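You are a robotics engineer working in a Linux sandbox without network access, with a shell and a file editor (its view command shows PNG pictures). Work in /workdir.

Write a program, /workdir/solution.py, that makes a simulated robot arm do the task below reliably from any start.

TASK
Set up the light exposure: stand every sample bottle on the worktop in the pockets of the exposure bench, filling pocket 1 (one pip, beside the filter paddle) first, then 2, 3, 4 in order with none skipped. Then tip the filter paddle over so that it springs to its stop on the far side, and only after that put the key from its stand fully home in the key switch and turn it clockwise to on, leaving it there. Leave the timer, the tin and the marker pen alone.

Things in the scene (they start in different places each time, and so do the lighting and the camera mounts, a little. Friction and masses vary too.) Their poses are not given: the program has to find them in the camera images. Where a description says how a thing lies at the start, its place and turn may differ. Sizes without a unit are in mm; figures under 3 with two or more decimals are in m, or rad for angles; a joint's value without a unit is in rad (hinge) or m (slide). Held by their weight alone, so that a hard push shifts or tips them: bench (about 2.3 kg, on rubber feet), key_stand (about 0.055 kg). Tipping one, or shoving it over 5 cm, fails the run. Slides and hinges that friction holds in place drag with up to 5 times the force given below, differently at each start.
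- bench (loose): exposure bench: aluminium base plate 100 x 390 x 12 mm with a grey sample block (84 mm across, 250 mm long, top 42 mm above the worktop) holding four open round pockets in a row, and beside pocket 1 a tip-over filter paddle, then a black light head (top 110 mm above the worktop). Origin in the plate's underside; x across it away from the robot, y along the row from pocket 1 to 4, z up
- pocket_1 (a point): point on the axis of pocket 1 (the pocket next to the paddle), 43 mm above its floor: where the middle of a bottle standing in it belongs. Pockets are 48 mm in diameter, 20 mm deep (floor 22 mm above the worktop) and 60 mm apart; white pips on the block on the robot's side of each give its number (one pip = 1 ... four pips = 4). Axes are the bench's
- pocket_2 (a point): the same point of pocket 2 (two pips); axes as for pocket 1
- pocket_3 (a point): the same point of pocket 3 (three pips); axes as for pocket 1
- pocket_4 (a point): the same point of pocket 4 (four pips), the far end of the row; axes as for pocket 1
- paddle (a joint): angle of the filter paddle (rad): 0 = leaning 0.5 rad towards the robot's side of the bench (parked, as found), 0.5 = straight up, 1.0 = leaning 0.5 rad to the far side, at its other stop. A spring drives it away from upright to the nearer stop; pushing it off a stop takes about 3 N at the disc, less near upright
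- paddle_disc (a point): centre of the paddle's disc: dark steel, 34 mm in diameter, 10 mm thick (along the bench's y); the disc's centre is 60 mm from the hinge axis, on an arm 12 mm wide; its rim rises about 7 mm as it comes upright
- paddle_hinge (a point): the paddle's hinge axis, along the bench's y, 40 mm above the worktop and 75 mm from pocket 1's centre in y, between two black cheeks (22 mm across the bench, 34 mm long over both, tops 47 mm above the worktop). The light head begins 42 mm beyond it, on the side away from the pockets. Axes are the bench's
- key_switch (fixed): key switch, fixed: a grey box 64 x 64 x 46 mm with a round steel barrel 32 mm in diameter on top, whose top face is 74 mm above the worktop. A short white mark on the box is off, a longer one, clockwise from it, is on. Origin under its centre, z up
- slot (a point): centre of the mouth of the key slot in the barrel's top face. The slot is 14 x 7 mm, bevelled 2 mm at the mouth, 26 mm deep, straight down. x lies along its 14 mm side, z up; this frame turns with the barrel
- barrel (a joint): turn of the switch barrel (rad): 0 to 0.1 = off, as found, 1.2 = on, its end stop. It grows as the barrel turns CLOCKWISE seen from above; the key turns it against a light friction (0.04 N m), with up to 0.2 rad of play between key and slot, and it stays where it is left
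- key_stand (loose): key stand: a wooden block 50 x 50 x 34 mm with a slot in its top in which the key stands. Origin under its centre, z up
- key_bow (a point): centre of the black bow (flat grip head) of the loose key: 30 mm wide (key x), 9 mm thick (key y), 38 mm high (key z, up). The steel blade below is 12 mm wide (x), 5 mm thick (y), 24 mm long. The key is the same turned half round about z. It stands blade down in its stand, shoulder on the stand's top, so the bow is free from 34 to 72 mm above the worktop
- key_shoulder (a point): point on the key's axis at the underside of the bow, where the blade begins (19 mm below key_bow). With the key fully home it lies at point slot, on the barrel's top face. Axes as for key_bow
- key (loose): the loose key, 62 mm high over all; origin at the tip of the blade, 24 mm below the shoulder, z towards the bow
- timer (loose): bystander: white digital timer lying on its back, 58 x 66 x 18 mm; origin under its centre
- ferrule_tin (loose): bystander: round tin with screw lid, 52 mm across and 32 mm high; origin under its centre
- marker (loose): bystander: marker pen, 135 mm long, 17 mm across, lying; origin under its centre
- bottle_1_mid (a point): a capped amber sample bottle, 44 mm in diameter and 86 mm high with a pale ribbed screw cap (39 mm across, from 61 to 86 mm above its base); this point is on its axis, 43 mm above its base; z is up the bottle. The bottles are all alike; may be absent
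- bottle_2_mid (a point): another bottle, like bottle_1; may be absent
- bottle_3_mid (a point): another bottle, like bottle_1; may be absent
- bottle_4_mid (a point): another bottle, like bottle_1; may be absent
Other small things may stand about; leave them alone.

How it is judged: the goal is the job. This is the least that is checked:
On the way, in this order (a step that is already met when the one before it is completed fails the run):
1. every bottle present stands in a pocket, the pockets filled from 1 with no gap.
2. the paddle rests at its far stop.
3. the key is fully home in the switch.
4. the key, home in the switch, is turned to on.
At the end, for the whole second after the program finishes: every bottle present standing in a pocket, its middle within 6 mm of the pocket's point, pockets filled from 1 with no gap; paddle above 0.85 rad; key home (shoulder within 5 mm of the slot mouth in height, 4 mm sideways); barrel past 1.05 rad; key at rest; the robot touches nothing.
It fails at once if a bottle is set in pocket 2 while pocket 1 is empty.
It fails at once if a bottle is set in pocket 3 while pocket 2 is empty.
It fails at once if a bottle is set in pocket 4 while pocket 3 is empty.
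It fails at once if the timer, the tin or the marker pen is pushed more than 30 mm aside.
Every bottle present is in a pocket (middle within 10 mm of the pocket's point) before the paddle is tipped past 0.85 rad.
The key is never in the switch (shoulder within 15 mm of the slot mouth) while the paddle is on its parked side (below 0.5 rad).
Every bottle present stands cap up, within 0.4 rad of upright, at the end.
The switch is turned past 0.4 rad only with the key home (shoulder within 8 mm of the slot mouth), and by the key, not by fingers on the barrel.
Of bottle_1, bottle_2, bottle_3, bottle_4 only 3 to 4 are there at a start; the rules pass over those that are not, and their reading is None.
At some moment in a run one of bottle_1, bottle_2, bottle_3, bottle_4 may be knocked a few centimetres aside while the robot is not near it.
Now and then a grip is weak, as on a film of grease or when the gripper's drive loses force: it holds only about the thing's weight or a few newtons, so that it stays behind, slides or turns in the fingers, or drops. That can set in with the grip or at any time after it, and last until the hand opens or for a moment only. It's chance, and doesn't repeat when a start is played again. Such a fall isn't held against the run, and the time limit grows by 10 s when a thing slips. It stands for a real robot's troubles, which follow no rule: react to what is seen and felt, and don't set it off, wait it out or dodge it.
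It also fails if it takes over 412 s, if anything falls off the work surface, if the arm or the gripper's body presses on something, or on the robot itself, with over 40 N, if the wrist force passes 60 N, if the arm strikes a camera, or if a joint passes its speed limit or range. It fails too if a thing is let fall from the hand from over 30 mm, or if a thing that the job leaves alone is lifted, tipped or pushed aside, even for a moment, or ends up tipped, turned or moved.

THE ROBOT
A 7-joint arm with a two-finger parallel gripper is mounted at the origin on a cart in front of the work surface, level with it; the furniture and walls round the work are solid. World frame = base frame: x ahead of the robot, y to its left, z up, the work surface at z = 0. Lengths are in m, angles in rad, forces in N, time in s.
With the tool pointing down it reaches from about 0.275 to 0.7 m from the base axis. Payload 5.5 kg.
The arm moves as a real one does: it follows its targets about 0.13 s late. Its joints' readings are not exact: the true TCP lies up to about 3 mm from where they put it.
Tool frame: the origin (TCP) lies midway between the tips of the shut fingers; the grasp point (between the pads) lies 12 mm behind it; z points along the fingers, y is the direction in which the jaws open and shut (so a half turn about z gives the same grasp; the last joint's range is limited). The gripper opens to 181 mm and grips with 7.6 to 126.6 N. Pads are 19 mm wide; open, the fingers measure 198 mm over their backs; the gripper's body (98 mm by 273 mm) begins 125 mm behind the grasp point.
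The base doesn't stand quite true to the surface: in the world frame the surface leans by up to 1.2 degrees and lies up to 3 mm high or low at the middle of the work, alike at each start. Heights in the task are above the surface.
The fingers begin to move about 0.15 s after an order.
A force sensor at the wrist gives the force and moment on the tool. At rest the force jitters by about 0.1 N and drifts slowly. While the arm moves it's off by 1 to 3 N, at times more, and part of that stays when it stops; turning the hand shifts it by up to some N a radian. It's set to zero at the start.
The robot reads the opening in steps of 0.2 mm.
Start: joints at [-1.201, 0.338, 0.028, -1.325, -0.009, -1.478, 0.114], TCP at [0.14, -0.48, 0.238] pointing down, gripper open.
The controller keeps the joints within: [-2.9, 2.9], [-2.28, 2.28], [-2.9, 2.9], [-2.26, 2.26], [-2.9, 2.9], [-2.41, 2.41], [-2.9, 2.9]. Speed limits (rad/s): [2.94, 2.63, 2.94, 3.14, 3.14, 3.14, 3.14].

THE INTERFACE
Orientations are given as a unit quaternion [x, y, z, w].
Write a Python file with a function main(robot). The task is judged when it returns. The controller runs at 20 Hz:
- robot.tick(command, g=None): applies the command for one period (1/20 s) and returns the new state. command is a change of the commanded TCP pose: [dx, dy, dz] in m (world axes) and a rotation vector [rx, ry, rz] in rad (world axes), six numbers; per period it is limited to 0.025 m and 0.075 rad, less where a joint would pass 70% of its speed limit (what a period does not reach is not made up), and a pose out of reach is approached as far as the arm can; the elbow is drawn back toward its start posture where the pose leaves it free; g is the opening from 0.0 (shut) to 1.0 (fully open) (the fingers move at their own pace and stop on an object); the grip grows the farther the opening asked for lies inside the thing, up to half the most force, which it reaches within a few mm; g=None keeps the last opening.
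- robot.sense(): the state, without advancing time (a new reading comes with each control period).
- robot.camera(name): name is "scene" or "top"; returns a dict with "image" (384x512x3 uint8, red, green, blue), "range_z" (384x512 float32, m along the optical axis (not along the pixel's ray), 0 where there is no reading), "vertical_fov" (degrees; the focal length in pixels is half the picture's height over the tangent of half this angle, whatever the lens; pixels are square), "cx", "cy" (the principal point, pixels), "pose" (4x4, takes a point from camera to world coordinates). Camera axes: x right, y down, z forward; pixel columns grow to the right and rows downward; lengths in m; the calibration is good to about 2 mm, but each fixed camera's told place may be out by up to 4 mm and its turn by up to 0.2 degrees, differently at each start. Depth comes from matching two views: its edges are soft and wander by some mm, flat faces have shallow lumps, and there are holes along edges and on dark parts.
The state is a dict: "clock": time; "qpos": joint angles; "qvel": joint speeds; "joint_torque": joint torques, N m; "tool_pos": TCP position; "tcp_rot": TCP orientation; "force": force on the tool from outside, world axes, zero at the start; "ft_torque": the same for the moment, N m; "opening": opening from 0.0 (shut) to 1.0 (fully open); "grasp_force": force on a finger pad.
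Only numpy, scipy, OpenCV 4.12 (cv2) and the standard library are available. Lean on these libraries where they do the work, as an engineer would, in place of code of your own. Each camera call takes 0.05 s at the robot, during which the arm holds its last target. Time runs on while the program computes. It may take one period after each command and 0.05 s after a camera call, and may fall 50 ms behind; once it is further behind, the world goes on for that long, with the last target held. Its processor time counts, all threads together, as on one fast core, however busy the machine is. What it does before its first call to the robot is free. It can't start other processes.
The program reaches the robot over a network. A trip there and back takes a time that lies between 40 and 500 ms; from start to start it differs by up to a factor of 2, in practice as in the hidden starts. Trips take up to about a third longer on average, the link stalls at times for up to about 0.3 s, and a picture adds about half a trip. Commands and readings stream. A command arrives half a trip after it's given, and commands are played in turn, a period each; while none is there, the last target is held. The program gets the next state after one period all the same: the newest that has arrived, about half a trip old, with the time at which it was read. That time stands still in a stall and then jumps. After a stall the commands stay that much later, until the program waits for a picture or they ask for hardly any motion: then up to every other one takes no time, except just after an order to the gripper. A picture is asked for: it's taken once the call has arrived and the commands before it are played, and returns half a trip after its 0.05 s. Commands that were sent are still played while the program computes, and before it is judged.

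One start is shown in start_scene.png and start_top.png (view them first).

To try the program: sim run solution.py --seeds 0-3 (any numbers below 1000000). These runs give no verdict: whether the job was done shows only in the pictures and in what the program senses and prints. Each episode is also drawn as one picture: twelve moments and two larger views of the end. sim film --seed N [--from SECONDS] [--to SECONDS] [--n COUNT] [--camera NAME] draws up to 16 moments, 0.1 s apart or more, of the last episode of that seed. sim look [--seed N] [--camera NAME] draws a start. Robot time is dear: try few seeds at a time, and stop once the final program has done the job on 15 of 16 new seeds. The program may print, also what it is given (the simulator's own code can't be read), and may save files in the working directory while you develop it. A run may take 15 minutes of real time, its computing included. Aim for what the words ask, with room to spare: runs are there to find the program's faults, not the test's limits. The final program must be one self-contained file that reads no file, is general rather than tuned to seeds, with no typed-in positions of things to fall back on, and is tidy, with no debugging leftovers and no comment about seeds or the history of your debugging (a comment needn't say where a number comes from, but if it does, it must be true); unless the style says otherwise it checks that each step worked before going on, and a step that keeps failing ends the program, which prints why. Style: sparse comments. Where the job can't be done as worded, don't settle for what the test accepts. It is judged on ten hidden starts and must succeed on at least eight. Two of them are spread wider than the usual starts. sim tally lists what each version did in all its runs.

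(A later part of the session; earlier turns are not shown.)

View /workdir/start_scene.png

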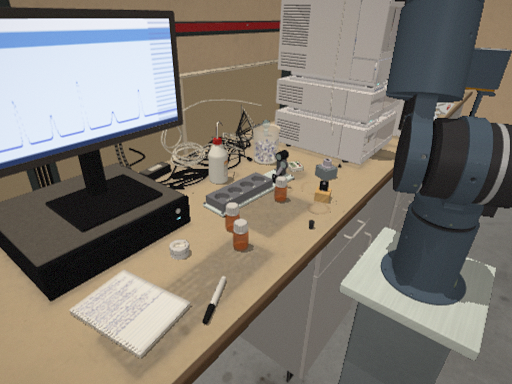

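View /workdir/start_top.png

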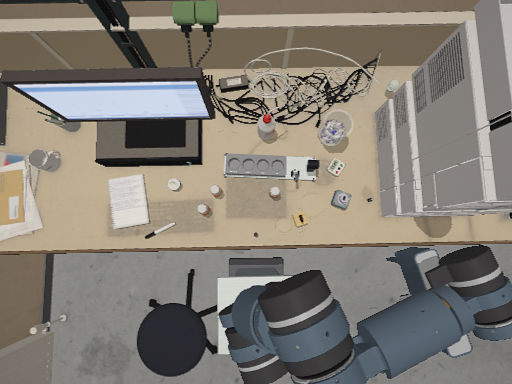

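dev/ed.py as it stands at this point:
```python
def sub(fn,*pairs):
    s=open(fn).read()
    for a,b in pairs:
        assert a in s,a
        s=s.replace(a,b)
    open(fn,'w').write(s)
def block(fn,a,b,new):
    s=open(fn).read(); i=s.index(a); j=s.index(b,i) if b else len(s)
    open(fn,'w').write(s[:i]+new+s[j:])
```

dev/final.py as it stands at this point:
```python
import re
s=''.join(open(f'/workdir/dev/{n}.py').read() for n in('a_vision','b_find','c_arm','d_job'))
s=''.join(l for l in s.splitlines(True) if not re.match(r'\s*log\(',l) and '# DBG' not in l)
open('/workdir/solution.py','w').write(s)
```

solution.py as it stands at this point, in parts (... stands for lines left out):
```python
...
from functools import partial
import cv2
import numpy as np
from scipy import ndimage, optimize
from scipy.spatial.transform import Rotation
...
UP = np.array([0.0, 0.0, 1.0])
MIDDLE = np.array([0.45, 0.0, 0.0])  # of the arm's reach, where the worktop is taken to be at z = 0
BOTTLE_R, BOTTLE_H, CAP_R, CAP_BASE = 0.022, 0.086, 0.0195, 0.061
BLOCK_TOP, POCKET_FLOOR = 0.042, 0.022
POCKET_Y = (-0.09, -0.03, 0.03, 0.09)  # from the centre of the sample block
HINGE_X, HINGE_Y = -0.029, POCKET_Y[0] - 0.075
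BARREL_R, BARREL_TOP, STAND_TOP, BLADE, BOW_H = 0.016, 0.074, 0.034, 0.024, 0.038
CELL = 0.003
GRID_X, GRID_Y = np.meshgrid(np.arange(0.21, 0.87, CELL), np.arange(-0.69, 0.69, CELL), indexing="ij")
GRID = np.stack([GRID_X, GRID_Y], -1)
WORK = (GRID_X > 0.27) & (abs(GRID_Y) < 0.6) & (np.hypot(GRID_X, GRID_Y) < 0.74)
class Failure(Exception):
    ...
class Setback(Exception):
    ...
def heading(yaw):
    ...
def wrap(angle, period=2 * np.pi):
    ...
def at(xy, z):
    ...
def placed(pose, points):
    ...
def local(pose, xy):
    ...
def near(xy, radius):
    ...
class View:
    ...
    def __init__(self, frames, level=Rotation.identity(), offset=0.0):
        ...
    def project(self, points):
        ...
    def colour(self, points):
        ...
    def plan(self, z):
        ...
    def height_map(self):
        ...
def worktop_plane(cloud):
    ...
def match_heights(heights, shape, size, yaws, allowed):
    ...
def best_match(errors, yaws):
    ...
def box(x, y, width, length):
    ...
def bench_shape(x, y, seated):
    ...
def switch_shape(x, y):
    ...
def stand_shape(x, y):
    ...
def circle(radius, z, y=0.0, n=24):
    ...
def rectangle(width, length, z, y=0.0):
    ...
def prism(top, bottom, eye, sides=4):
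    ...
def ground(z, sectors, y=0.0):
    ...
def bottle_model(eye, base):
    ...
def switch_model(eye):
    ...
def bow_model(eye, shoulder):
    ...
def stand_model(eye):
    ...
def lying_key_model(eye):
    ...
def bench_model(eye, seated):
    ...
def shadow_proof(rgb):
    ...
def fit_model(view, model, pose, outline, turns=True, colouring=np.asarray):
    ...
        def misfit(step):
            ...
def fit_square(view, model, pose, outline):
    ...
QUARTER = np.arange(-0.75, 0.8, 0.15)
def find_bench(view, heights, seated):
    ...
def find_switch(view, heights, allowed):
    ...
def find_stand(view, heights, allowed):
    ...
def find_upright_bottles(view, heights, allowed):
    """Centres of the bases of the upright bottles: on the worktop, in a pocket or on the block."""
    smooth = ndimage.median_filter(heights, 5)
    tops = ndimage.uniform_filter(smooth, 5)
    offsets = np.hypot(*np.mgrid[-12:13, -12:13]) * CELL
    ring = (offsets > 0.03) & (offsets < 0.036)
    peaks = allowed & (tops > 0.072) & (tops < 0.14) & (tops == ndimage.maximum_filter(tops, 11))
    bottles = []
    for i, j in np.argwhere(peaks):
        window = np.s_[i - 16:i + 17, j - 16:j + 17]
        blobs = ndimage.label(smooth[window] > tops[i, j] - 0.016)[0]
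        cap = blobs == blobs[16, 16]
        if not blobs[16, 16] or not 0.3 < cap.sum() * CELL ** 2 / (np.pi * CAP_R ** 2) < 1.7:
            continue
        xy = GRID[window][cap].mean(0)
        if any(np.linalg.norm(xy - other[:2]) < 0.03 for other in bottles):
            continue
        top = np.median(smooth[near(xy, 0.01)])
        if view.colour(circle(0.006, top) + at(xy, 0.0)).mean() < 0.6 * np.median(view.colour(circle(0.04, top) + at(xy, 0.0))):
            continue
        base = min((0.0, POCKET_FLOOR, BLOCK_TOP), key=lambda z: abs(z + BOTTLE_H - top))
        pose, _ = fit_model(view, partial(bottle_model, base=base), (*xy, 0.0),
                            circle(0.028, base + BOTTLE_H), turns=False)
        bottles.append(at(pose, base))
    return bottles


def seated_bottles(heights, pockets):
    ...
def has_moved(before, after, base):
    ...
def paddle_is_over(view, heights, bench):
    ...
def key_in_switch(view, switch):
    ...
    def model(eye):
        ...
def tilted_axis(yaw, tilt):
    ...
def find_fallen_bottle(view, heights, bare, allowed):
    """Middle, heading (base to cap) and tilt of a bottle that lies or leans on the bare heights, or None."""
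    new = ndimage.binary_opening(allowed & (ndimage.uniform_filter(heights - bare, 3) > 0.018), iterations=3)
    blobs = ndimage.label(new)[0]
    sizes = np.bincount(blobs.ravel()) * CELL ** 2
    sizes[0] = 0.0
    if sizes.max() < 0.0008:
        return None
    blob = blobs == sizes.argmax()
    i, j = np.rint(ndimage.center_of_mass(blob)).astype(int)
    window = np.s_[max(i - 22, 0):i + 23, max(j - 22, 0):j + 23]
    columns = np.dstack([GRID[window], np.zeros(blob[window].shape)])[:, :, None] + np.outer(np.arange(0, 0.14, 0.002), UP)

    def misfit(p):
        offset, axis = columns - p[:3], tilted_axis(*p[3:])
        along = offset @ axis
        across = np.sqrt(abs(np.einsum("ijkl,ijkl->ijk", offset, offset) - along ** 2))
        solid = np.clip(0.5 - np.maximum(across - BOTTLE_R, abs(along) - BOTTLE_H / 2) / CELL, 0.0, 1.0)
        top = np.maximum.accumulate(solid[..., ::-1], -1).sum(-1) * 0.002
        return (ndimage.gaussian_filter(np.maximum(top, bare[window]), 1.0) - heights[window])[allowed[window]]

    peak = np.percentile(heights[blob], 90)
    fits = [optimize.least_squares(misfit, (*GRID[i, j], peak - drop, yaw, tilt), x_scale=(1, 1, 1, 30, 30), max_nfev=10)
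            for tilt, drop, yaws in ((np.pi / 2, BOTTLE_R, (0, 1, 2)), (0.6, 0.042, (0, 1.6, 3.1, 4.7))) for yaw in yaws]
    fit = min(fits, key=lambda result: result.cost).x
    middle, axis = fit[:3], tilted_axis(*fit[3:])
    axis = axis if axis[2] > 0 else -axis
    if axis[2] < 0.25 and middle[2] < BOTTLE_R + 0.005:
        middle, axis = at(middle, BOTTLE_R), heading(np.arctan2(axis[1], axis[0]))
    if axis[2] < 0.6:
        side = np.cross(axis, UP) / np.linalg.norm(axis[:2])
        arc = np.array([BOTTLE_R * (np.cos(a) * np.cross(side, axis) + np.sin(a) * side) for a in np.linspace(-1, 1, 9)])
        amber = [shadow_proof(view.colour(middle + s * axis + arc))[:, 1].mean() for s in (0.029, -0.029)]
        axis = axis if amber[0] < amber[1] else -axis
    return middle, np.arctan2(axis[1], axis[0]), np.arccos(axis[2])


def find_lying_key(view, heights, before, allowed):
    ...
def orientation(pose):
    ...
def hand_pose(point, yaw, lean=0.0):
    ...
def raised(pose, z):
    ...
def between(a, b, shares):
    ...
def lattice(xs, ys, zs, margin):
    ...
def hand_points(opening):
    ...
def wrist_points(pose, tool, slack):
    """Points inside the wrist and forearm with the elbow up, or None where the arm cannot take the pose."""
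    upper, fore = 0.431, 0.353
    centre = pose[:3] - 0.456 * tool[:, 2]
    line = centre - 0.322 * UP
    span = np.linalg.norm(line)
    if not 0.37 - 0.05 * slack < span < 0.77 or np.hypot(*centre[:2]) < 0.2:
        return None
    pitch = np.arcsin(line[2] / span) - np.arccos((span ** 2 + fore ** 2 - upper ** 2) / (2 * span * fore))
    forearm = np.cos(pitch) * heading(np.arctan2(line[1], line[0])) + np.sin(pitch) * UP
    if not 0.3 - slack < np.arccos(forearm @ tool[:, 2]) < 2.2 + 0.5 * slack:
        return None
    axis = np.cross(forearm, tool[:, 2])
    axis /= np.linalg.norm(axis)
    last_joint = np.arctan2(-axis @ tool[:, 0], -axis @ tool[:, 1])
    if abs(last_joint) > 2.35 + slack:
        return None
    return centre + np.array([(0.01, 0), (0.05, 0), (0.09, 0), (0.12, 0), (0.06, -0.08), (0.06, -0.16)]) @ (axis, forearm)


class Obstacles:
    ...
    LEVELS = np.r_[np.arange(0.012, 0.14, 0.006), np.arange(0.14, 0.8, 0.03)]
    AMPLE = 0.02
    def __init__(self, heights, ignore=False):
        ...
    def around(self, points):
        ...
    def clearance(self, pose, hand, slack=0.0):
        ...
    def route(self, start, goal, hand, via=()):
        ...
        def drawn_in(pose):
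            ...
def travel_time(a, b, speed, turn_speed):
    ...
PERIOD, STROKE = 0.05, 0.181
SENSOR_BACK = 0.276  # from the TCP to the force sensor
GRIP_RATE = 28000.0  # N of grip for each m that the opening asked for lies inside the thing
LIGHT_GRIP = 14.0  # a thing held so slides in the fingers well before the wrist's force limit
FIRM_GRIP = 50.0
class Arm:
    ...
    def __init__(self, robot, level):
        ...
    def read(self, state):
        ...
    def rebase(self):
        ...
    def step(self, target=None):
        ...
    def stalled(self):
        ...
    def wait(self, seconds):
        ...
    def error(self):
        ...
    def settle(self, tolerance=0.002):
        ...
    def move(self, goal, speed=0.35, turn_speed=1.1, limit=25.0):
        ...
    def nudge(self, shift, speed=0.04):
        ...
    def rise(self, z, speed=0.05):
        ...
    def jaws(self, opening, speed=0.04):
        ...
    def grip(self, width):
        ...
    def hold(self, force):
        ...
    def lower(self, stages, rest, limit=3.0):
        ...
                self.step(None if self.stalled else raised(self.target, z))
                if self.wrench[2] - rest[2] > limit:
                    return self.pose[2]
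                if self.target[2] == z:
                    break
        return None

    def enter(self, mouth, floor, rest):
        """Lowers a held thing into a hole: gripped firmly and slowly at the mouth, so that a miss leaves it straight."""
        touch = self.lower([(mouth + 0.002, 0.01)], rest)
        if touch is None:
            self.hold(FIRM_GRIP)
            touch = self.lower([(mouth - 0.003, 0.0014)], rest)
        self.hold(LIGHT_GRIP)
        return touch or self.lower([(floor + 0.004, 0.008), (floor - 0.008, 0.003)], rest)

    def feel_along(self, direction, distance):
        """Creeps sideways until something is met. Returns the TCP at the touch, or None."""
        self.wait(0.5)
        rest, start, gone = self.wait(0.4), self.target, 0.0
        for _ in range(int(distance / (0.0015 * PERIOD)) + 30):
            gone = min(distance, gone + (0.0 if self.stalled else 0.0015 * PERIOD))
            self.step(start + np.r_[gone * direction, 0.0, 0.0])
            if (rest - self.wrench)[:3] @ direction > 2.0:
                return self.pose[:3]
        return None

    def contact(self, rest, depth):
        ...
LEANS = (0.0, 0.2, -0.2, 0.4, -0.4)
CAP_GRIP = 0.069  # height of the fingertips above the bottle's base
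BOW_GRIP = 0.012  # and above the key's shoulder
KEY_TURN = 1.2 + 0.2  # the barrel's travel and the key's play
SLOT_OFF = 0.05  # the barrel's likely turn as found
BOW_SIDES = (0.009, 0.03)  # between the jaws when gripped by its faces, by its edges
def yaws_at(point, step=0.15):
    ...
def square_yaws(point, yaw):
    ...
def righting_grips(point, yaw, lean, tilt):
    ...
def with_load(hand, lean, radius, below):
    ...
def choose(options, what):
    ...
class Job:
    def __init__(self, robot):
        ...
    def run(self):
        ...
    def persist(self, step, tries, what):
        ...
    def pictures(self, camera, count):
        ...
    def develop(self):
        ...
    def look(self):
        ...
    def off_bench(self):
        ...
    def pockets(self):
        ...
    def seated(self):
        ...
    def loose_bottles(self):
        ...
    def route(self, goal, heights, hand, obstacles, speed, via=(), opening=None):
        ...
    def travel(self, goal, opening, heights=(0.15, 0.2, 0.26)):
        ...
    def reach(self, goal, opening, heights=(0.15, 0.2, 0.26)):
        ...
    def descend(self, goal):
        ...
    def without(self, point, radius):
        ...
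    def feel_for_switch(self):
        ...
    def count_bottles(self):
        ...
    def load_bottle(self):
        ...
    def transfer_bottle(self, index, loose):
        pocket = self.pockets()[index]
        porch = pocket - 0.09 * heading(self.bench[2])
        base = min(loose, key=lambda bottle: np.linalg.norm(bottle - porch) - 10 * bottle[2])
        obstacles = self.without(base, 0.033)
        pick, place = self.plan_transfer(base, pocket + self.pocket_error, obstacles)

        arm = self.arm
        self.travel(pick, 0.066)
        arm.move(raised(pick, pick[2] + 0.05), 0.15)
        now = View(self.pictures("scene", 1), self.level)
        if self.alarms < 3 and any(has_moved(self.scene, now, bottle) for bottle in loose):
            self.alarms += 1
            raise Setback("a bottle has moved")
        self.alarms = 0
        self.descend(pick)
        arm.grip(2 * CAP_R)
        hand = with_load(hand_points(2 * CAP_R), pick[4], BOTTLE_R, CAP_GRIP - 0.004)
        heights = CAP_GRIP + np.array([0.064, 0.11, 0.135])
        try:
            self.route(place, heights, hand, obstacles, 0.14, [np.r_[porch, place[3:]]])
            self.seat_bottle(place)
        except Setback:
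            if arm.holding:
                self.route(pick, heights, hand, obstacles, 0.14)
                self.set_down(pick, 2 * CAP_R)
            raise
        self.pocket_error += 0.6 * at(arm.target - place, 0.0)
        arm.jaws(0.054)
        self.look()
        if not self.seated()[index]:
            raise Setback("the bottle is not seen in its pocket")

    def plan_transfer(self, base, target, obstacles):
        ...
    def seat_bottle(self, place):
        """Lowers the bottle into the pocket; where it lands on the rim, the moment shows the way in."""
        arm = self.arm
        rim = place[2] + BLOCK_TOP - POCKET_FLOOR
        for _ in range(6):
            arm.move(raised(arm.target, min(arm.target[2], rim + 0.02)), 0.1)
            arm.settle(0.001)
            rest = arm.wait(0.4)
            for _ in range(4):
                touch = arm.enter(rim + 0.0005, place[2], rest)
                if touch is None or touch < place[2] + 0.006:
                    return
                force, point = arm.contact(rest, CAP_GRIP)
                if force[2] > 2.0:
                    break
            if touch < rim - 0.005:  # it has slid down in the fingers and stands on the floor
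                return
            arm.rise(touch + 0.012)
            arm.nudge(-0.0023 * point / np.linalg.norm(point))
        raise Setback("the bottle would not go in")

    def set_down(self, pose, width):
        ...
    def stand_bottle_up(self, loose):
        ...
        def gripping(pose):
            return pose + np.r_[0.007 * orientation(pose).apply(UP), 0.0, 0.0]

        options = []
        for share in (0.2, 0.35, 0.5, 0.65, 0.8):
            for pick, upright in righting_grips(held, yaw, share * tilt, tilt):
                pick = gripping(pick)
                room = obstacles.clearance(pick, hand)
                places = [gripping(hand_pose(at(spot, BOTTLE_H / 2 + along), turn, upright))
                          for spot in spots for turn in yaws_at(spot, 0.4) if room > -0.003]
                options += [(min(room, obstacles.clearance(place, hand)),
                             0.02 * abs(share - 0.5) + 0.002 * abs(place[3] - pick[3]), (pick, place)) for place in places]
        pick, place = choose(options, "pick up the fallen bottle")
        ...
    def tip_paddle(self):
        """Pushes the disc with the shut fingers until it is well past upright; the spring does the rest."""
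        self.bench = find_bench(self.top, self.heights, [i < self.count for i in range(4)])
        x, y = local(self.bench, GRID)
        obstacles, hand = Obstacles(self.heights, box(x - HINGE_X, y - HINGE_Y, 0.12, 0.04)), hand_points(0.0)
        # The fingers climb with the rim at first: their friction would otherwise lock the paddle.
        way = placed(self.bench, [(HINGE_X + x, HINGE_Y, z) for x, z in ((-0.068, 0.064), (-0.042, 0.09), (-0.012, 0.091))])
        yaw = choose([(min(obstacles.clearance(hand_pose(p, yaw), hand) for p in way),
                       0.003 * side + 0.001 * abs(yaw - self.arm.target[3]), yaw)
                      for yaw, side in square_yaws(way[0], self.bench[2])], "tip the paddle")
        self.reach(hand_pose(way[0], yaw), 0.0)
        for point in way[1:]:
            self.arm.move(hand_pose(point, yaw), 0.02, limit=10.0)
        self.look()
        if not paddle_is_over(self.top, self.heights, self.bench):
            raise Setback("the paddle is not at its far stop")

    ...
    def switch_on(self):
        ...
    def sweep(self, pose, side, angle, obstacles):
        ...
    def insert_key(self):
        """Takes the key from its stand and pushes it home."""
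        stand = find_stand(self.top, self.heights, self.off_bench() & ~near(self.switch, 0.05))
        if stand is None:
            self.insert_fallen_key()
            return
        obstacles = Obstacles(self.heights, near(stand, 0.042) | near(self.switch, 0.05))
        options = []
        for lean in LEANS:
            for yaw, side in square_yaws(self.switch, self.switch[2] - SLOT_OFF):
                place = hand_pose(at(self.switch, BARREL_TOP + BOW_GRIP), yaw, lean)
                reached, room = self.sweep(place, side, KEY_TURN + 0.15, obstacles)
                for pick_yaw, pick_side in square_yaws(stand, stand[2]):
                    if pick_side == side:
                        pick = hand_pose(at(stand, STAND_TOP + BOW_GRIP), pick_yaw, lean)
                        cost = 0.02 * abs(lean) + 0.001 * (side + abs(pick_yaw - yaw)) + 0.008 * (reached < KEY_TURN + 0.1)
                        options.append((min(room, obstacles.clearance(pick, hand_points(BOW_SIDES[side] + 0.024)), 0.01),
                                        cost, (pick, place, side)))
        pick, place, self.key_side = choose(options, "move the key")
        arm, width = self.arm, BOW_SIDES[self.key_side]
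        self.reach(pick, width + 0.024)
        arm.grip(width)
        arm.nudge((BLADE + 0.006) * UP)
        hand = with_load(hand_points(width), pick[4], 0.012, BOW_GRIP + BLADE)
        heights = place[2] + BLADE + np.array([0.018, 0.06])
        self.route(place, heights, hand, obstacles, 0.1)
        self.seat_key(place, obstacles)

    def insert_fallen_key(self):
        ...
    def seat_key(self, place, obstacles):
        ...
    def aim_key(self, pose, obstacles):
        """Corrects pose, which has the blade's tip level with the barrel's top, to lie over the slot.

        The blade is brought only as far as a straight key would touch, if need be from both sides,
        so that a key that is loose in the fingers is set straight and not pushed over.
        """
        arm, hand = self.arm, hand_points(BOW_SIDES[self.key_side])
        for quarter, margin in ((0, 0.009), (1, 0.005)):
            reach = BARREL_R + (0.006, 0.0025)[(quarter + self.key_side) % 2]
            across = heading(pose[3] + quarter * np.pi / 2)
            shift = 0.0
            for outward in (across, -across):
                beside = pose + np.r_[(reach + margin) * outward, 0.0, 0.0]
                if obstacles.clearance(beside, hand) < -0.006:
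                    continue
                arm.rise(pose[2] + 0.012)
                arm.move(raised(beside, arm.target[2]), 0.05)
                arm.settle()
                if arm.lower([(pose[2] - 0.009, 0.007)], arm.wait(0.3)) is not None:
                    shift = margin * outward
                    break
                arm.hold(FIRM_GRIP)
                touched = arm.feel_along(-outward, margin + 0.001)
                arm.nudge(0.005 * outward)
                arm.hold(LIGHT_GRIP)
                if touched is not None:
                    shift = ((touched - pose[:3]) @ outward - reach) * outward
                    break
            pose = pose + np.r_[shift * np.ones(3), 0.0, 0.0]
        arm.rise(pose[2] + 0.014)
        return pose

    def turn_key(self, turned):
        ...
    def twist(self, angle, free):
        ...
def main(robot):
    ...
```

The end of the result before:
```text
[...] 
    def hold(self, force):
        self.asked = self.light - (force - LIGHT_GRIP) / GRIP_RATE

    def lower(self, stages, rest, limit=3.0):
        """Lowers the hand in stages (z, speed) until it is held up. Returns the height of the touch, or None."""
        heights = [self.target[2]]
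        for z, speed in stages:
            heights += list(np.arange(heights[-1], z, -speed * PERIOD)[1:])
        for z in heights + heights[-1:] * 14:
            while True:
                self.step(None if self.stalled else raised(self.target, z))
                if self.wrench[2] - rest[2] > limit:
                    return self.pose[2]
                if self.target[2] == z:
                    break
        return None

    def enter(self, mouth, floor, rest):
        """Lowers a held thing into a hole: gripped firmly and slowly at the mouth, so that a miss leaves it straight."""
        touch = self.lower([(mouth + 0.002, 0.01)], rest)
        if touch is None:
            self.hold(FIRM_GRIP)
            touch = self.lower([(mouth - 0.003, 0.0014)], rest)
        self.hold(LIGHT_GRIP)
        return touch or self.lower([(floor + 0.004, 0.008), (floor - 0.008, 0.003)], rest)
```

```bash
cd /workdir; python3 - <<'E'
import sys; sys.path.insert(0,'dev')
from ed import *
sub('dev/b_find.py',("""    offsets = np.hypot(*np.mgrid[-12:13, -12:13]) * CELL
    ring = (offsets > 0.03) & (offsets < 0.036)
""",""),
("""        if view.colour(circle(0.006, top) + at(xy, 0.0)).mean() < 0.6 * np.median(view.colour(circle(0.04, top) + at(xy, 0.0))):
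""","""        lid, around = (np.median(view.colour(circle(r, top) + at(xy, 0.0))) for r in (0.008, 0.04))
        if lid < 0.6 * around:
"""),("on the worktop, in a pocket or on the block","on the worktop or on the block"),
("    columns = np.dstack([GRID[window], np.zeros(blob[window].shape)])[:, :, None] + np.outer(np.arange(0, 0.14, 0.002), UP)\n",
"    floor = np.dstack([GRID[window], np.zeros(blob[window].shape)])\n    columns = floor[:, :, None] + np.outer(np.arange(0, 0.14, 0.002), UP)\n"),
("""    fits = [optimize.least_squares(misfit, (*GRID[i, j], peak - drop, yaw, tilt), x_scale=(1, 1, 1, 30, 30), max_nfev=10)
            for tilt, drop, yaws in ((np.pi / 2, BOTTLE_R, (0, 1, 2)), (0.6, 0.042, (0, 1.6, 3.1, 4.7))) for yaw in yaws]
""","""    starts = [(*GRID[i, j], peak - BOTTLE_R, yaw, np.pi / 2) for yaw in (0, 1, 2)]
    starts += [(*GRID[i, j], peak - BOTTLE_H / 2, yaw, 0.6) for yaw in (0, 1.6, 3.1, 4.7)]
    fits = [optimize.least_squares(misfit, start, x_scale=(1, 1, 1, 30, 30), max_nfev=10) for start in starts]
"""),
("        arc = np.array([BOTTLE_R * (np.cos(a) * np.cross(side, axis) + np.sin(a) * side) for a in np.linspace(-1, 1, 9)])\n",
"        angles = np.linspace(-1, 1, 9)[:, None]\n        arc = BOTTLE_R * (np.cos(angles) * np.cross(side, axis) + np.sin(angles) * side)\n"))
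sub('dev/c_arm.py',("    return centre + np.array([(0.01, 0), (0.05, 0), (0.09, 0), (0.12, 0), (0.06, -0.08), (0.06, -0.16)]) @ (axis, forearm)",
"    offsets = np.array([(0.01, 0), (0.05, 0), (0.09, 0), (0.12, 0), (0.06, -0.08), (0.06, -0.16)])\n    return centre + offsets @ (axis, forearm)"))
block('dev/c_arm.py',"    def enter","    def feel_along",'''    def enter(self, mouth, floor, rest):
        """Lowers a held thing into a hole, slowly and gripped firmly at the mouth so that a miss leaves it straight."""
        for grip, stages in ((LIGHT_GRIP, [(mouth + 0.002, 0.01)]), (FIRM_GRIP, [(mouth - 0.003, 0.0014)]),
                             (LIGHT_GRIP, [(floor + 0.004, 0.008), (floor - 0.008, 0.003)])):
            self.hold(grip)
            touch = self.lower(stages, rest)
            if touch is not None:
                return touch
        return None

''')
sub('dev/d_job.py',("""        arm = self.arm
        arm.move(raised(pose, pose[2] + 0.02), 0.08)""","""        arm = self.arm
        arm.hold(LIGHT_GRIP)
        arm.move(raised(pose, pose[2] + 0.02), 0.08)"""),
("""                arm.rise(pose[2] + 0.012)
""","""                arm.rise(pose[2] + 0.012)
                arm.hold(LIGHT_GRIP)
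"""),("""                arm.nudge(0.005 * outward)
                arm.hold(LIGHT_GRIP)
""","""                arm.nudge(0.005 * outward)
"""),("            shift = 0.0\n","            shift = np.zeros(3)\n"),("shift * np.ones(3)","shift"),
("""                options += [(min(room, obstacles.clearance(place, hand)),
                             0.02 * abs(share - 0.5) + 0.002 * abs(place[3] - pick[3]), (pick, place)) for place in places]
""","""                for place in places:
                    cost = 0.02 * abs(share - 0.5) + 0.002 * abs(place[3] - pick[3])
                    options.append((min(room, obstacles.clearance(place, hand)), cost, (pick, place)))
"""),
("        way = placed(self.bench, [(HINGE_X + x, HINGE_Y, z) for x, z in ((-0.068, 0.064), (-0.042, 0.09), (-0.012, 0.091))])\n",
"        stroke = ((-0.068, 0.064), (-0.042, 0.09), (-0.012, 0.091))\n        way = placed(self.bench, [(HINGE_X + x, HINGE_Y, z) for x, z in stroke])\n"),
("""                for pick_yaw, pick_side in square_yaws(stand, stand[2]):
                    if pick_side == side:
                        pick = hand_pose(at(stand, STAND_TOP + BOW_GRIP), pick_yaw, lean)
                        cost = 0.02 * abs(lean) + 0.001 * (side + abs(pick_yaw - yaw)) + 0.008 * (reached < KEY_TURN + 0.1)
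                        options.append((min(room, obstacles.clearance(pick, hand_points(BOW_SIDES[side] + 0.024)), 0.01),
                                        cost, (pick, place, side)))
""","""                cost = 0.02 * abs(lean) + 0.001 * side + 0.008 * (reached < KEY_TURN + 0.1)
                hand = hand_points(BOW_SIDES[side] + 0.024)
                for pick in (hand_pose(at(stand, STAND_TOP + BOW_GRIP), pick_yaw, lean)
                             for pick_yaw, pick_side in square_yaws(stand, stand[2]) if pick_side == side):
                    options.append((min(room, obstacles.clearance(pick, hand), 0.01),
                                    cost + 0.001 * abs(pick[3] - yaw), (pick, place, side)))
"""))
E
python3 dev/final.py; awk 'length>120' solution.py; sed -n '/^# -* the job/,$p' solution.py
```

```text
# ---------------------------------------------------------------- the job

LEANS = (0.0, 0.2, -0.2, 0.4, -0.4)
CAP_GRIP = 0.069  # height of the fingertips above the bottle's base
BOW_GRIP = 0.012  # and above the key's shoulder
KEY_TURN = 1.2 + 0.2  # the barrel's travel and the key's play
SLOT_OFF = 0.05  # the barrel's likely turn as found
BOW_SIDES = (0.009, 0.03)  # between the jaws when gripped by its faces, by its edges


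def yaws_at(point, step=0.15):
    return np.arctan2(point[1], point[0]) + np.arange(-2.4, 2.41, step)


def square_yaws(point, yaw):
    """(hand yaw, side) for the grips square to a thing of this yaw; side 1 has the jaws along its x."""
    options = [(yaw + quarter * np.pi / 2, quarter % 2) for quarter in range(-5, 6)]
    return [option for option in options if abs(option[0] - np.arctan2(point[1], point[0])) < 2.5]


def righting_grips(point, yaw, lean, tilt):
    """For a thing tilted towards yaw: the hand poses with this lean, and the lean that then stands it upright."""
    return [(hand_pose(point, hand_yaw, sign * lean), sign * (lean - tilt))
            for hand_yaw, side in square_yaws(point, yaw) if side == 0
            for sign in [np.sign(np.cos(hand_yaw - yaw))]]


def with_load(hand, lean, radius, below):
    """The hand's points with those of an upright thing whose foot is this far below the TCP."""
    foot = orientation(hand_pose(UP, 0.0, lean)).inv().apply(np.vstack([circle(radius, -below, n=8), -below * UP]))
    return np.vstack([hand, np.c_[foot, np.full(len(foot), 0.006)]])


def choose(options, what):
    """The best of (clearance, cost, choice); cost is weighed in m of clearance."""
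    options = [option for option in options if option[0] > -0.003]
    if not options:
        raise Failure(f"there is no room for the hand to {what}")
    best = max(options, key=lambda option: option[0] - option[1] + 5 * min(option[0] - 0.004, 0.0))
    return best[2]


class Job:
    def __init__(self, robot):
        self.robot = robot
        self.offset = np.zeros(3)
        self.scene_frames, self.top_frames = self.pictures("scene", 1), self.pictures("top", 3)
        slope = (View(self.scene_frames).slope + View(self.top_frames).slope) / 2
        self.level = Rotation.align_vectors([UP], [np.r_[-slope, 1.0]])[0]
        self.arm = Arm(robot, self.level)
        self.develop()
        self.bench = find_bench(self.top, self.heights, [False] * 4)
        self.switch = find_switch(self.top, self.heights, self.off_bench())
        self.pocket_error = np.zeros(3)
        self.count = self.alarms = self.key_side = 0
        self.bare = self.before_key = None

    def run(self):
        self.persist(self.feel_for_switch, 2, "finding the switch by touch")
        self.persist(self.count_bottles, 3, "counting the bottles")
        for _ in range(8):
            if self.persist(self.load_bottle, 5, "putting a bottle in its pocket"):
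                break
        else:
            raise Failure("the pockets could not be filled")
        self.persist(self.tip_paddle, 3, "tipping the paddle")
        self.persist(self.switch_on, 4, "switching on")

    def persist(self, step, tries, what):
        for attempt in range(1, tries + 1):
            try:
                return step()
            except Setback as setback:
                if self.arm.holding:
                    raise Failure(f"{what}: {setback}") from None
                print(f"{what}, try {attempt}: {setback}")
                self.look()
        raise Failure(f"{what} failed {tries} times")

    # ---- looking

    def pictures(self, camera, count):
        return [self.robot.camera(camera) for _ in range(count)]

    def develop(self):
        self.scene = View(self.scene_frames, self.level)
        self.top = View(self.top_frames, self.level, self.offset)
        self.heights = self.top.height_map()
        self.obstacles = Obstacles(self.heights)

    def look(self):
        bearing = -1.25
        yaw = np.clip(self.arm.target[3], bearing - 1.2, bearing + 1.8)
        self.travel(hand_pose(0.38 * heading(bearing) + 0.18 * UP, yaw), self.arm.asked)
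        self.arm.settle(0.005)
        self.scene_frames, self.top_frames = self.pictures("scene", 1), self.pictures("top", 2)
        self.develop()

    def off_bench(self):
        x, y = local(self.bench, GRID)
        return WORK & ~box(x, y + 0.06, 0.12, 0.41)

    def pockets(self):
        return placed(self.bench, [(0.0, y, POCKET_FLOOR) for y in POCKET_Y])

    def seated(self):
        return seated_bottles(self.heights, self.pockets())

    def loose_bottles(self):
        x, y = local(self.bench, GRID)
        allowed = WORK & ~near(self.switch, 0.035) & ~box(x + 0.04, y - HINGE_Y, 0.09, 0.03)
        allowed &= ~box(x, y + 0.22, 0.08, 0.09) & ((x < 0.05) | (self.count > 0) & box(x, y, 0.2, 0.3))
        for pocket, full in zip(self.pockets(), self.seated()):
            allowed &= ~near(pocket, 0.03 * full)
        return find_upright_bottles(self.top, self.heights, allowed)

    # ---- moving

    def route(self, goal, heights, hand, obstacles, speed, via=(), opening=None):
        """Up, then across at the lowest of the heights that has room, to above goal."""
        arm, routes = self.arm, []
        for z in heights:
            start = raised(arm.target, z)
            way, room = obstacles.route(start, raised(goal, max(z, goal[2])), hand, [raised(v, z) for v in via])
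            routes.append((start, way, room))
            if room > 0.004:
                break
        start, way, room = max(routes, key=lambda route: route[2])
        if room < -0.008:
            raise Failure("there is no free way for the hand")
        arm.rise(start[2], min(speed, 0.15))
        if opening is not None:
            arm.asked = opening
        for pose in way:
            arm.move(pose, speed)

    def travel(self, goal, opening, heights=(0.15, 0.2, 0.26)):
        self.route(goal, heights, hand_points(opening), self.obstacles, 0.35, opening=opening)

    def reach(self, goal, opening, heights=(0.15, 0.2, 0.26)):
        self.travel(goal, opening, heights)
        self.descend(goal)

    def descend(self, goal):
        self.arm.move(goal, 0.1)
        self.arm.settle(0.001)

    def without(self, point, radius):
        return Obstacles(self.heights, near(point, radius))

    # ---- calibration

    def feel_for_switch(self):
        """Shuts the fingers on the barrel until one touches, two ways, which ties the camera to the arm."""
        arm, opening = self.arm, 0.062
        obstacles, hand = self.without(self.switch, 0.05), hand_points(opening)
        centre = at(self.switch, BARREL_TOP - 0.008)
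        poses = [hand_pose(centre, yaw, lean) for yaw in yaws_at(centre) for lean in LEANS]
        poses = [(obstacles.clearance(pose, hand), pose) for pose in poses]
        pair = choose([(min(room_a, room_b), 0.015 * abs(np.cos(a[3] - b[3])) + 0.015 * (abs(a[4]) + abs(b[4]))
                        + 0.001 * (abs(a[3] - arm.target[3]) + abs(a[3] - b[3])), (a, b))
                       for room_a, a in poses for room_b, b in poses
                       if min(room_a, room_b) > -0.003 and abs(np.sin(a[3] - b[3])) > 0.6], "feel the barrel")
        lines, places = [], []
        for pose in pair:
            self.reach(pose, opening, (0.1, 0.15) if lines else (0.15, 0.2))
            rest = arm.wait(0.4)
            while arm.squeeze < 0.8 and arm.asked > 0.028:
                arm.asked -= 0.0 if arm.stalled else 0.005 * PERIOD
                arm.step()
            line, gap, touched = heading(arm.pose[3] + np.pi / 2)[:2], arm.opening / 2 - BARREL_R, arm.pose[:2]
            side = np.sign((arm.wait(0.3) - rest)[:2] @ line)
            arm.jaws(opening, 0.1)
            if not -0.001 < gap < 0.0145:
                raise Setback("the barrel was not felt")
            lines.append(line)
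            places.append(touched @ line + side * gap)
        shift = at(np.linalg.solve(lines, places) - self.switch[:2], 0.0)
        self.offset, self.switch, self.bench = self.offset + shift, self.switch + shift, self.bench + shift
        self.develop()

    # ---- bottles

    def count_bottles(self):
        bottles = self.loose_bottles()
        self.count = len(bottles)
        if self.count not in (3, 4):
            raise Setback(f"{self.count} bottles were seen")
        self.bare = np.where(np.any([near(bottle, 0.04) for bottle in bottles], 0), 0.0, self.heights)

    def load_bottle(self):
        """Deals with the next bottle. Returns whether all were in their pockets already."""
        seated, loose = self.seated(), self.loose_bottles()
        self.count = max(self.count, min(sum(seated) + len(loose), 4))
        if all(seated[:self.count]):
            return True
        if sum(seated) + len(loose) < self.count:
            self.stand_bottle_up(loose)
        elif loose:
            self.transfer_bottle(seated.index(False), loose)
        else:
            raise Setback("a pocket has been skipped")
        return False

    def transfer_bottle(self, index, loose):
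        pocket = self.pockets()[index]
        porch = pocket - 0.09 * heading(self.bench[2])
        base = min(loose, key=lambda bottle: np.linalg.norm(bottle - porch) - 10 * bottle[2])
        obstacles = self.without(base, 0.033)
        pick, place = self.plan_transfer(base, pocket + self.pocket_error, obstacles)

        arm = self.arm
        self.travel(pick, 0.066)
        arm.move(raised(pick, pick[2] + 0.05), 0.15)
        now = View(self.pictures("scene", 1), self.level)
        if self.alarms < 3 and any(has_moved(self.scene, now, bottle) for bottle in loose):
            self.alarms += 1
            raise Setback("a bottle has moved")
        self.alarms = 0
        self.descend(pick)
        arm.grip(2 * CAP_R)
        hand = with_load(hand_points(2 * CAP_R), pick[4], BOTTLE_R, CAP_GRIP - 0.004)
        heights = CAP_GRIP + np.array([0.064, 0.11, 0.135])
        try:
            self.route(place, heights, hand, obstacles, 0.14, [np.r_[porch, place[3:]]])
            self.seat_bottle(place)
        except Setback:
            if arm.holding:
                self.route(pick, heights, hand, obstacles, 0.14)
                self.set_down(pick, 2 * CAP_R)
            raise
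        self.pocket_error += 0.6 * at(arm.target - place, 0.0)
        arm.jaws(0.054)
        self.look()
        if not self.seated()[index]:
            raise Setback("the bottle is not seen in its pocket")

    def plan_transfer(self, base, target, obstacles):
        options = []
        for lean in LEANS:
            ends = [[(obstacles.clearance(pose, hand), pose)
                     for pose in (hand_pose(point + CAP_GRIP * UP, yaw, lean) for yaw in yaws_at(point, 0.2))]
                    for point, hand in ((base, hand_points(0.066)), (target, hand_points(0.054)))]
            options += [(min(room_a, room_b),
                         0.025 * abs(lean) + 0.004 * abs(a[3] - b[3]) + 0.001 * abs(a[3] - self.arm.target[3]), (a, b))
                        for room_a, a in ends[0] for room_b, b in ends[1]]
        return choose(options, "move a bottle")

    def seat_bottle(self, place):
        """Lowers the bottle into the pocket; where it lands on the rim, the moment shows the way in."""
        arm = self.arm
        rim = place[2] + BLOCK_TOP - POCKET_FLOOR
        for _ in range(6):
            arm.move(raised(arm.target, min(arm.target[2], rim + 0.02)), 0.1)
            arm.settle(0.001)
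            rest = arm.wait(0.4)
            for _ in range(4):
                touch = arm.enter(rim + 0.0005, place[2], rest)
                if touch is None or touch < place[2] + 0.006:
                    return
                force, point = arm.contact(rest, CAP_GRIP)
                if force[2] > 2.0:
                    break
            if touch < rim - 0.005:  # it has slid down in the fingers and stands on the floor
                return
            arm.rise(touch + 0.012)
            arm.nudge(-0.0023 * point / np.linalg.norm(point))
        raise Setback("the bottle would not go in")

    def set_down(self, pose, width):
        arm = self.arm
        arm.hold(LIGHT_GRIP)
        arm.move(raised(pose, pose[2] + 0.02), 0.08)
        arm.settle()
        arm.lower([(pose[2] - 0.015, 0.004)], arm.wait(0.4))
        arm.jaws(width + 0.02, 0.02)

    def stand_bottle_up(self, loose):
        """Picks up a fallen bottle with the hand leaning one way, and stands it on a free spot leaning the other."""
        allowed = GRID_X > 0.26
        for bottle in [*loose, *self.pockets()[self.seated()]]:
            allowed = allowed & ~near(bottle, 0.033)
        fallen = find_fallen_bottle(self.top, self.heights, self.bare, allowed & (self.bare < 0.06))
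        if fallen is None:
            raise Setback("a bottle is missing")
        middle, yaw, tilt = fallen
        x, y = local((*middle[:2], yaw), GRID)
        others = np.where(box(x, y, 0.06 + 0.05 * np.sin(tilt), 0.064) & allowed, self.bare, self.heights)
        obstacles = Obstacles(others)
        along = 0.0 if tilt > 0.9 else 0.03
        width = 2 * (CAP_R if along else BOTTLE_R)
        held, hand = middle + along * tilted_axis(yaw, tilt), hand_points(width + 0.022)
        room = cv2.distanceTransform((ndimage.uniform_filter(self.heights, 3) < 0.009).astype(np.uint8), cv2.DIST_L2, 5)
        free = np.where(WORK & (GRID_X > 0.36) & (GRID_X < 0.55) & (abs(GRID_Y) < 0.3), room * CELL, 0.0)
        spots = []
        while len(spots) < 5 and free.max() > 0.035:
            spots.append(GRID[np.unravel_index(free.argmax(), free.shape)])
            free[near(spots[-1], 0.06)] = 0.0

        def gripping(pose):
            return pose + np.r_[0.007 * orientation(pose).apply(UP), 0.0, 0.0]

        options = []
        for share in (0.2, 0.35, 0.5, 0.65, 0.8):
            for pick, upright in righting_grips(held, yaw, share * tilt, tilt):
                pick = gripping(pick)
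                room = obstacles.clearance(pick, hand)
                places = [gripping(hand_pose(at(spot, BOTTLE_H / 2 + along), turn, upright))
                          for spot in spots for turn in yaws_at(spot, 0.4) if room > -0.003]
                for place in places:
                    cost = 0.02 * abs(share - 0.5) + 0.002 * abs(place[3] - pick[3])
                    options.append((min(room, obstacles.clearance(place, hand)), cost, (pick, place)))
        pick, place = choose(options, "pick up the fallen bottle")
        self.reach(pick, width + 0.022)
        self.arm.grip(width)
        self.route(place, (0.17, 0.22), hand_points(width), obstacles, 0.12)
        self.set_down(place, width)
        self.look()

    # ---- paddle

    def tip_paddle(self):
        """Pushes the disc with the shut fingers until it is well past upright; the spring does the rest."""
        self.bench = find_bench(self.top, self.heights, [i < self.count for i in range(4)])
        x, y = local(self.bench, GRID)
        obstacles, hand = Obstacles(self.heights, box(x - HINGE_X, y - HINGE_Y, 0.12, 0.04)), hand_points(0.0)
        # The fingers climb with the rim at first: their friction would otherwise lock the paddle.
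        stroke = ((-0.068, 0.064), (-0.042, 0.09), (-0.012, 0.091))
        way = placed(self.bench, [(HINGE_X + x, HINGE_Y, z) for x, z in stroke])
        yaw = choose([(min(obstacles.clearance(hand_pose(p, yaw), hand) for p in way),
                       0.003 * side + 0.001 * abs(yaw - self.arm.target[3]), yaw)
                      for yaw, side in square_yaws(way[0], self.bench[2])], "tip the paddle")
        self.reach(hand_pose(way[0], yaw), 0.0)
        for point in way[1:]:
            self.arm.move(hand_pose(point, yaw), 0.02, limit=10.0)
        self.look()
        if not paddle_is_over(self.top, self.heights, self.bench):
            raise Setback("the paddle is not at its far stop")

    # ---- key

    def switch_on(self):
        yaw = self.before_key and key_in_switch(self.top, self.switch)
        self.before_key = self.before_key or self.top
        if yaw is None:
            self.insert_key()
            turned = SLOT_OFF
        else:
            turned = np.clip(wrap(self.switch[2] - yaw - 0.7, np.pi) + 0.7, SLOT_OFF, KEY_TURN - 0.3)
        self.turn_key(turned)
        self.look()
        yaw = key_in_switch(self.top, self.switch)
        if yaw is None or abs(wrap(self.switch[2] - KEY_TURN + 0.1 - yaw, np.pi)) > 0.4:
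            raise Setback("the key is not seen turned to on")

    def sweep(self, pose, side, angle, obstacles):
        """How far the hand can turn clockwise from pose, up to angle, and its least clearance on the way."""
        hand = hand_points(BOW_SIDES[side] + 0.016)
        reached, least = 0.0, obstacles.clearance(pose, hand)
        for turn in np.linspace(0.0, angle, 31)[1:]:
            room = obstacles.clearance(pose - (0, 0, 0, turn, 0), hand)
            if min(room, least) < 0.0:
                break
            reached, least = turn, min(least, room)
        return reached, least

    def insert_key(self):
        """Takes the key from its stand and pushes it home."""
        stand = find_stand(self.top, self.heights, self.off_bench() & ~near(self.switch, 0.05))
        if stand is None:
            self.insert_fallen_key()
            return
        obstacles = Obstacles(self.heights, near(stand, 0.042) | near(self.switch, 0.05))
        options = []
        for lean in LEANS:
            for yaw, side in square_yaws(self.switch, self.switch[2] - SLOT_OFF):
                place = hand_pose(at(self.switch, BARREL_TOP + BOW_GRIP), yaw, lean)
                reached, room = self.sweep(place, side, KEY_TURN + 0.15, obstacles)
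                cost = 0.02 * abs(lean) + 0.001 * side + 0.008 * (reached < KEY_TURN + 0.1)
                hand = hand_points(BOW_SIDES[side] + 0.024)
                for pick in (hand_pose(at(stand, STAND_TOP + BOW_GRIP), pick_yaw, lean)
                             for pick_yaw, pick_side in square_yaws(stand, stand[2]) if pick_side == side):
                    options.append((min(room, obstacles.clearance(pick, hand), 0.01),
                                    cost + 0.001 * abs(pick[3] - yaw), (pick, place, side)))
        pick, place, self.key_side = choose(options, "move the key")
        arm, width = self.arm, BOW_SIDES[self.key_side]
        self.reach(pick, width + 0.024)
        arm.grip(width)
        arm.nudge((BLADE + 0.006) * UP)
        hand = with_load(hand_points(width), pick[4], 0.012, BOW_GRIP + BLADE)
        heights = place[2] + BLADE + np.array([0.018, 0.06])
        self.route(place, heights, hand, obstacles, 0.1)
        self.seat_key(place, obstacles)

    def insert_fallen_key(self):
        """Picks the key off the worktop by the edges of its bow and raises it by leaning the hand.

        What tilt is left is taken out by pressing the blade against the barrel's side.
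        """
        bow = find_lying_key(self.top, self.heights, self.before_key, WORK)
        if bow is None:
            raise Setback("the key is not seen in its stand, in the switch or flat on the worktop")
        around_key, obstacles = Obstacles(self.heights, self.heights < 0.018), self.without(self.switch, 0.05)
        width, pivot = BOW_SIDES[1], at(bow, BOW_SIDES[0] / 2)
        hand, options = hand_points(width + 0.02), []
        for lean, swing in [(a, a + b) for a in (0.15, 0.3, 0.45, 0.6) for b in (0.3, 0.45, 0.6, 0.75) if a + b > 0.7]:
            tips = placed(bow, (-0.01 * lean, 0.0, 0.0095 * np.sin(lean)))  # a pad's corner is on the worktop
            for pick, raised_lean in righting_grips(tips, bow[2], lean, swing):
                room = around_key.clearance(pick, hand)
                for yaw in (yaw for yaw, side in square_yaws(self.switch, self.switch[2] - SLOT_OFF) if side == 1):
                    place = hand_pose(at(self.switch, BARREL_TOP + BOW_H / 2), yaw, raised_lean)
                    place[:3] += (orientation(place) * orientation(pick).inv()).apply(tips - pivot)
                    outward = np.r_[np.sign(pick[4]) * heading(yaw), 0.0, 0.0]
                    rooms = [obstacles.clearance(place + d * outward, hand) for d in (0.0, 0.06)]
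                    options.append((min(room, *rooms), -0.015 * swing, (pick, place, outward, np.pi / 2 - swing)))
        pick, place, outward, tilt = choose(options, "pick up the fallen key")

        arm, self.key_side = self.arm, 1
        self.reach(raised(pick, pick[2] + 0.02), width + 0.02)
        arm.move(raised(pick, pick[2] + 0.007), 0.008)
        arm.settle()
        if arm.lower([(pick[2] - 0.007, 0.0007)], arm.wait(0.5), 2.0) is None:
            raise Setback("the worktop was not felt")
        arm.rise(arm.pose[2] + 0.001)
        arm.grip(width)
        straight = raised(place, place[2] + BLADE - 0.012) + (BARREL_R + 0.0025) * outward
        beside = straight + (0.008 + (BLADE + BOW_H / 2) * np.sin(tilt)) * outward
        self.route(beside, (0.16, 0.2), hand_points(width), obstacles, 0.14)
        arm.move(beside, 0.06)
        arm.move(straight, 0.012)
        arm.wait(0.5)
        arm.nudge(0.005 * outward[:3])
        arm.rise(place[2] + BLADE + 0.018)
        self.seat_key(place, obstacles)
        arm.jaws(width + 0.018)

    def seat_key(self, place, obstacles):
        """Lowers the key into the slot. After a miss, the blade is felt against the barrel to aim it anew."""
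        arm = self.arm
        for _ in range(3):
            mouth = place[2] + BLADE
            arm.move(raised(place, arm.target[2]), 0.05)
            arm.move(raised(place, min(arm.target[2], mouth + 0.018)), 0.1)
            arm.settle(0.001)
            rest = arm.wait(0.6)
            for _ in range(3):
                touch = arm.enter(mouth, place[2], rest)
                if touch is None or touch < mouth - 0.008:
                    arm.lower([(place[2] - 0.004, 0.003)], rest, 12.0)
                    if arm.pose[2] > place[2] + 0.004:  # stuck, or low in the fingers: let it drop home
                        arm.jaws(BOW_SIDES[self.key_side] + 0.018)
                    return
                if arm.contact(rest, 0.0)[0][2] > 2.0:
                    break
            place = self.aim_key(raised(place, touch), obstacles) - (0, 0, BLADE, 0, 0)
        raise Failure("the key would not go into the slot")

    def aim_key(self, pose, obstacles):
        """Corrects pose, which has the blade's tip level with the barrel's top, to lie over the slot.

        The blade is brought only as far as a straight key would touch, if need be from both sides,
        so that a key that is loose in the fingers is set straight and not pushed over.
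        """
        arm, hand = self.arm, hand_points(BOW_SIDES[self.key_side])
        for quarter, margin in ((0, 0.009), (1, 0.005)):
            reach = BARREL_R + (0.006, 0.0025)[(quarter + self.key_side) % 2]
            across = heading(pose[3] + quarter * np.pi / 2)
            shift = np.zeros(3)
            for outward in (across, -across):
                beside = pose + np.r_[(reach + margin) * outward, 0.0, 0.0]
                if obstacles.clearance(beside, hand) < -0.006:
                    continue
                arm.rise(pose[2] + 0.012)
                arm.hold(LIGHT_GRIP)
                arm.move(raised(beside, arm.target[2]), 0.05)
                arm.settle()
                if arm.lower([(pose[2] - 0.009, 0.007)], arm.wait(0.3)) is not None:
                    shift = margin * outward
                    break
                arm.hold(FIRM_GRIP)
                touched = arm.feel_along(-outward, margin + 0.001)
                arm.nudge(0.005 * outward)
                if touched is not None:
                    shift = ((touched - pose[:3]) @ outward - reach) * outward
                    break
            pose = pose + np.r_[shift, 0.0, 0.0]
        arm.rise(pose[2] + 0.014)
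        return pose

    def turn_key(self, turned):
        """Turns the key until it is felt at the stop, taking a new grip where the hand runs out of room."""
        arm, obstacles = self.arm, self.without(self.switch, 0.05)
        centre, most = at(self.switch, BARREL_TOP + BOW_GRIP), KEY_TURN + 0.32
        for _ in range(4):
            if arm.holding:
                arm.rise(arm.pose[2] + 0.0015)
            else:
                options = []
                for yaw, side in square_yaws(centre, self.switch[2] - turned):
                    for pose in (hand_pose(centre, yaw, lean) for lean in (*LEANS, 0.5, -0.5)):
                        reached, room = self.sweep(pose, side, most - turned, obstacles)
                        cost = 0.01 * abs(pose[4]) + 0.001 * side - 0.03 * reached
                        options.append((min(room, 0.008), cost, (pose, side)))
                pose, self.key_side = choose(options, "turn the key")
                self.reach(pose, BOW_SIDES[self.key_side] + 0.018, (0.135, 0.16, 0.2))
                arm.grip(BOW_SIDES[self.key_side])
            angle = self.sweep(arm.target, self.key_side, most - turned, obstacles)[0]
            stopped = self.twist(angle, KEY_TURN - 0.15 - turned)
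            arm.holding = False
            arm.move(arm.target + (0, 0, 0, 0.1, 0), turn_speed=0.3, limit=np.inf)
            arm.jaws(BOW_SIDES[self.key_side] + 0.018)
            if stopped:
                return
            if turned + angle > most - 0.001:
                raise Setback("the stop of the switch was not felt")
            turned = min(turned + angle - 0.1, KEY_TURN - 0.25)
        raise Setback("the hand has no room to turn the key")

    def twist(self, angle, free):
        """Turns the hand clockwise about the barrel, slowly beyond free. Returns whether it met the stop."""
        arm = self.arm
        start, turn, torques, late = arm.target.copy(), 0.0, [], 0
        radius = at(start[:2] - self.switch[:2], start[2])
        while late < 20:
            if not arm.stalled:
                turn = min(angle, turn + np.clip(min(0.08 + 2 * turn, free - turn), 0.08, 0.25) * PERIOD)
                late += turn == angle
            arm.step(hand_pose(placed((*self.switch[:2], -turn), radius), start[3] - turn, start[4]))
            sensor = arm.pose[:3] - SENSOR_BACK * orientation(arm.pose).apply(UP) - at(self.switch, 0.0)
            torques.append(arm.wrench[5] + np.cross(sensor, arm.wrench[:3])[2])
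            rise = np.median(torques[-4:]) - np.percentile(torques[-50:], 20)
            if wrap(start[3] - arm.pose[3]) > free and rise > 0.3 + 0.3 * abs(start[4]):
                break
        return late < 20


def main(robot):
    try:
        Job(robot).run()
    except Failure as failure:
        print(f"Stopped: {failure}")
    else:
        print("Done: bottles in, paddle over, key on.")
```

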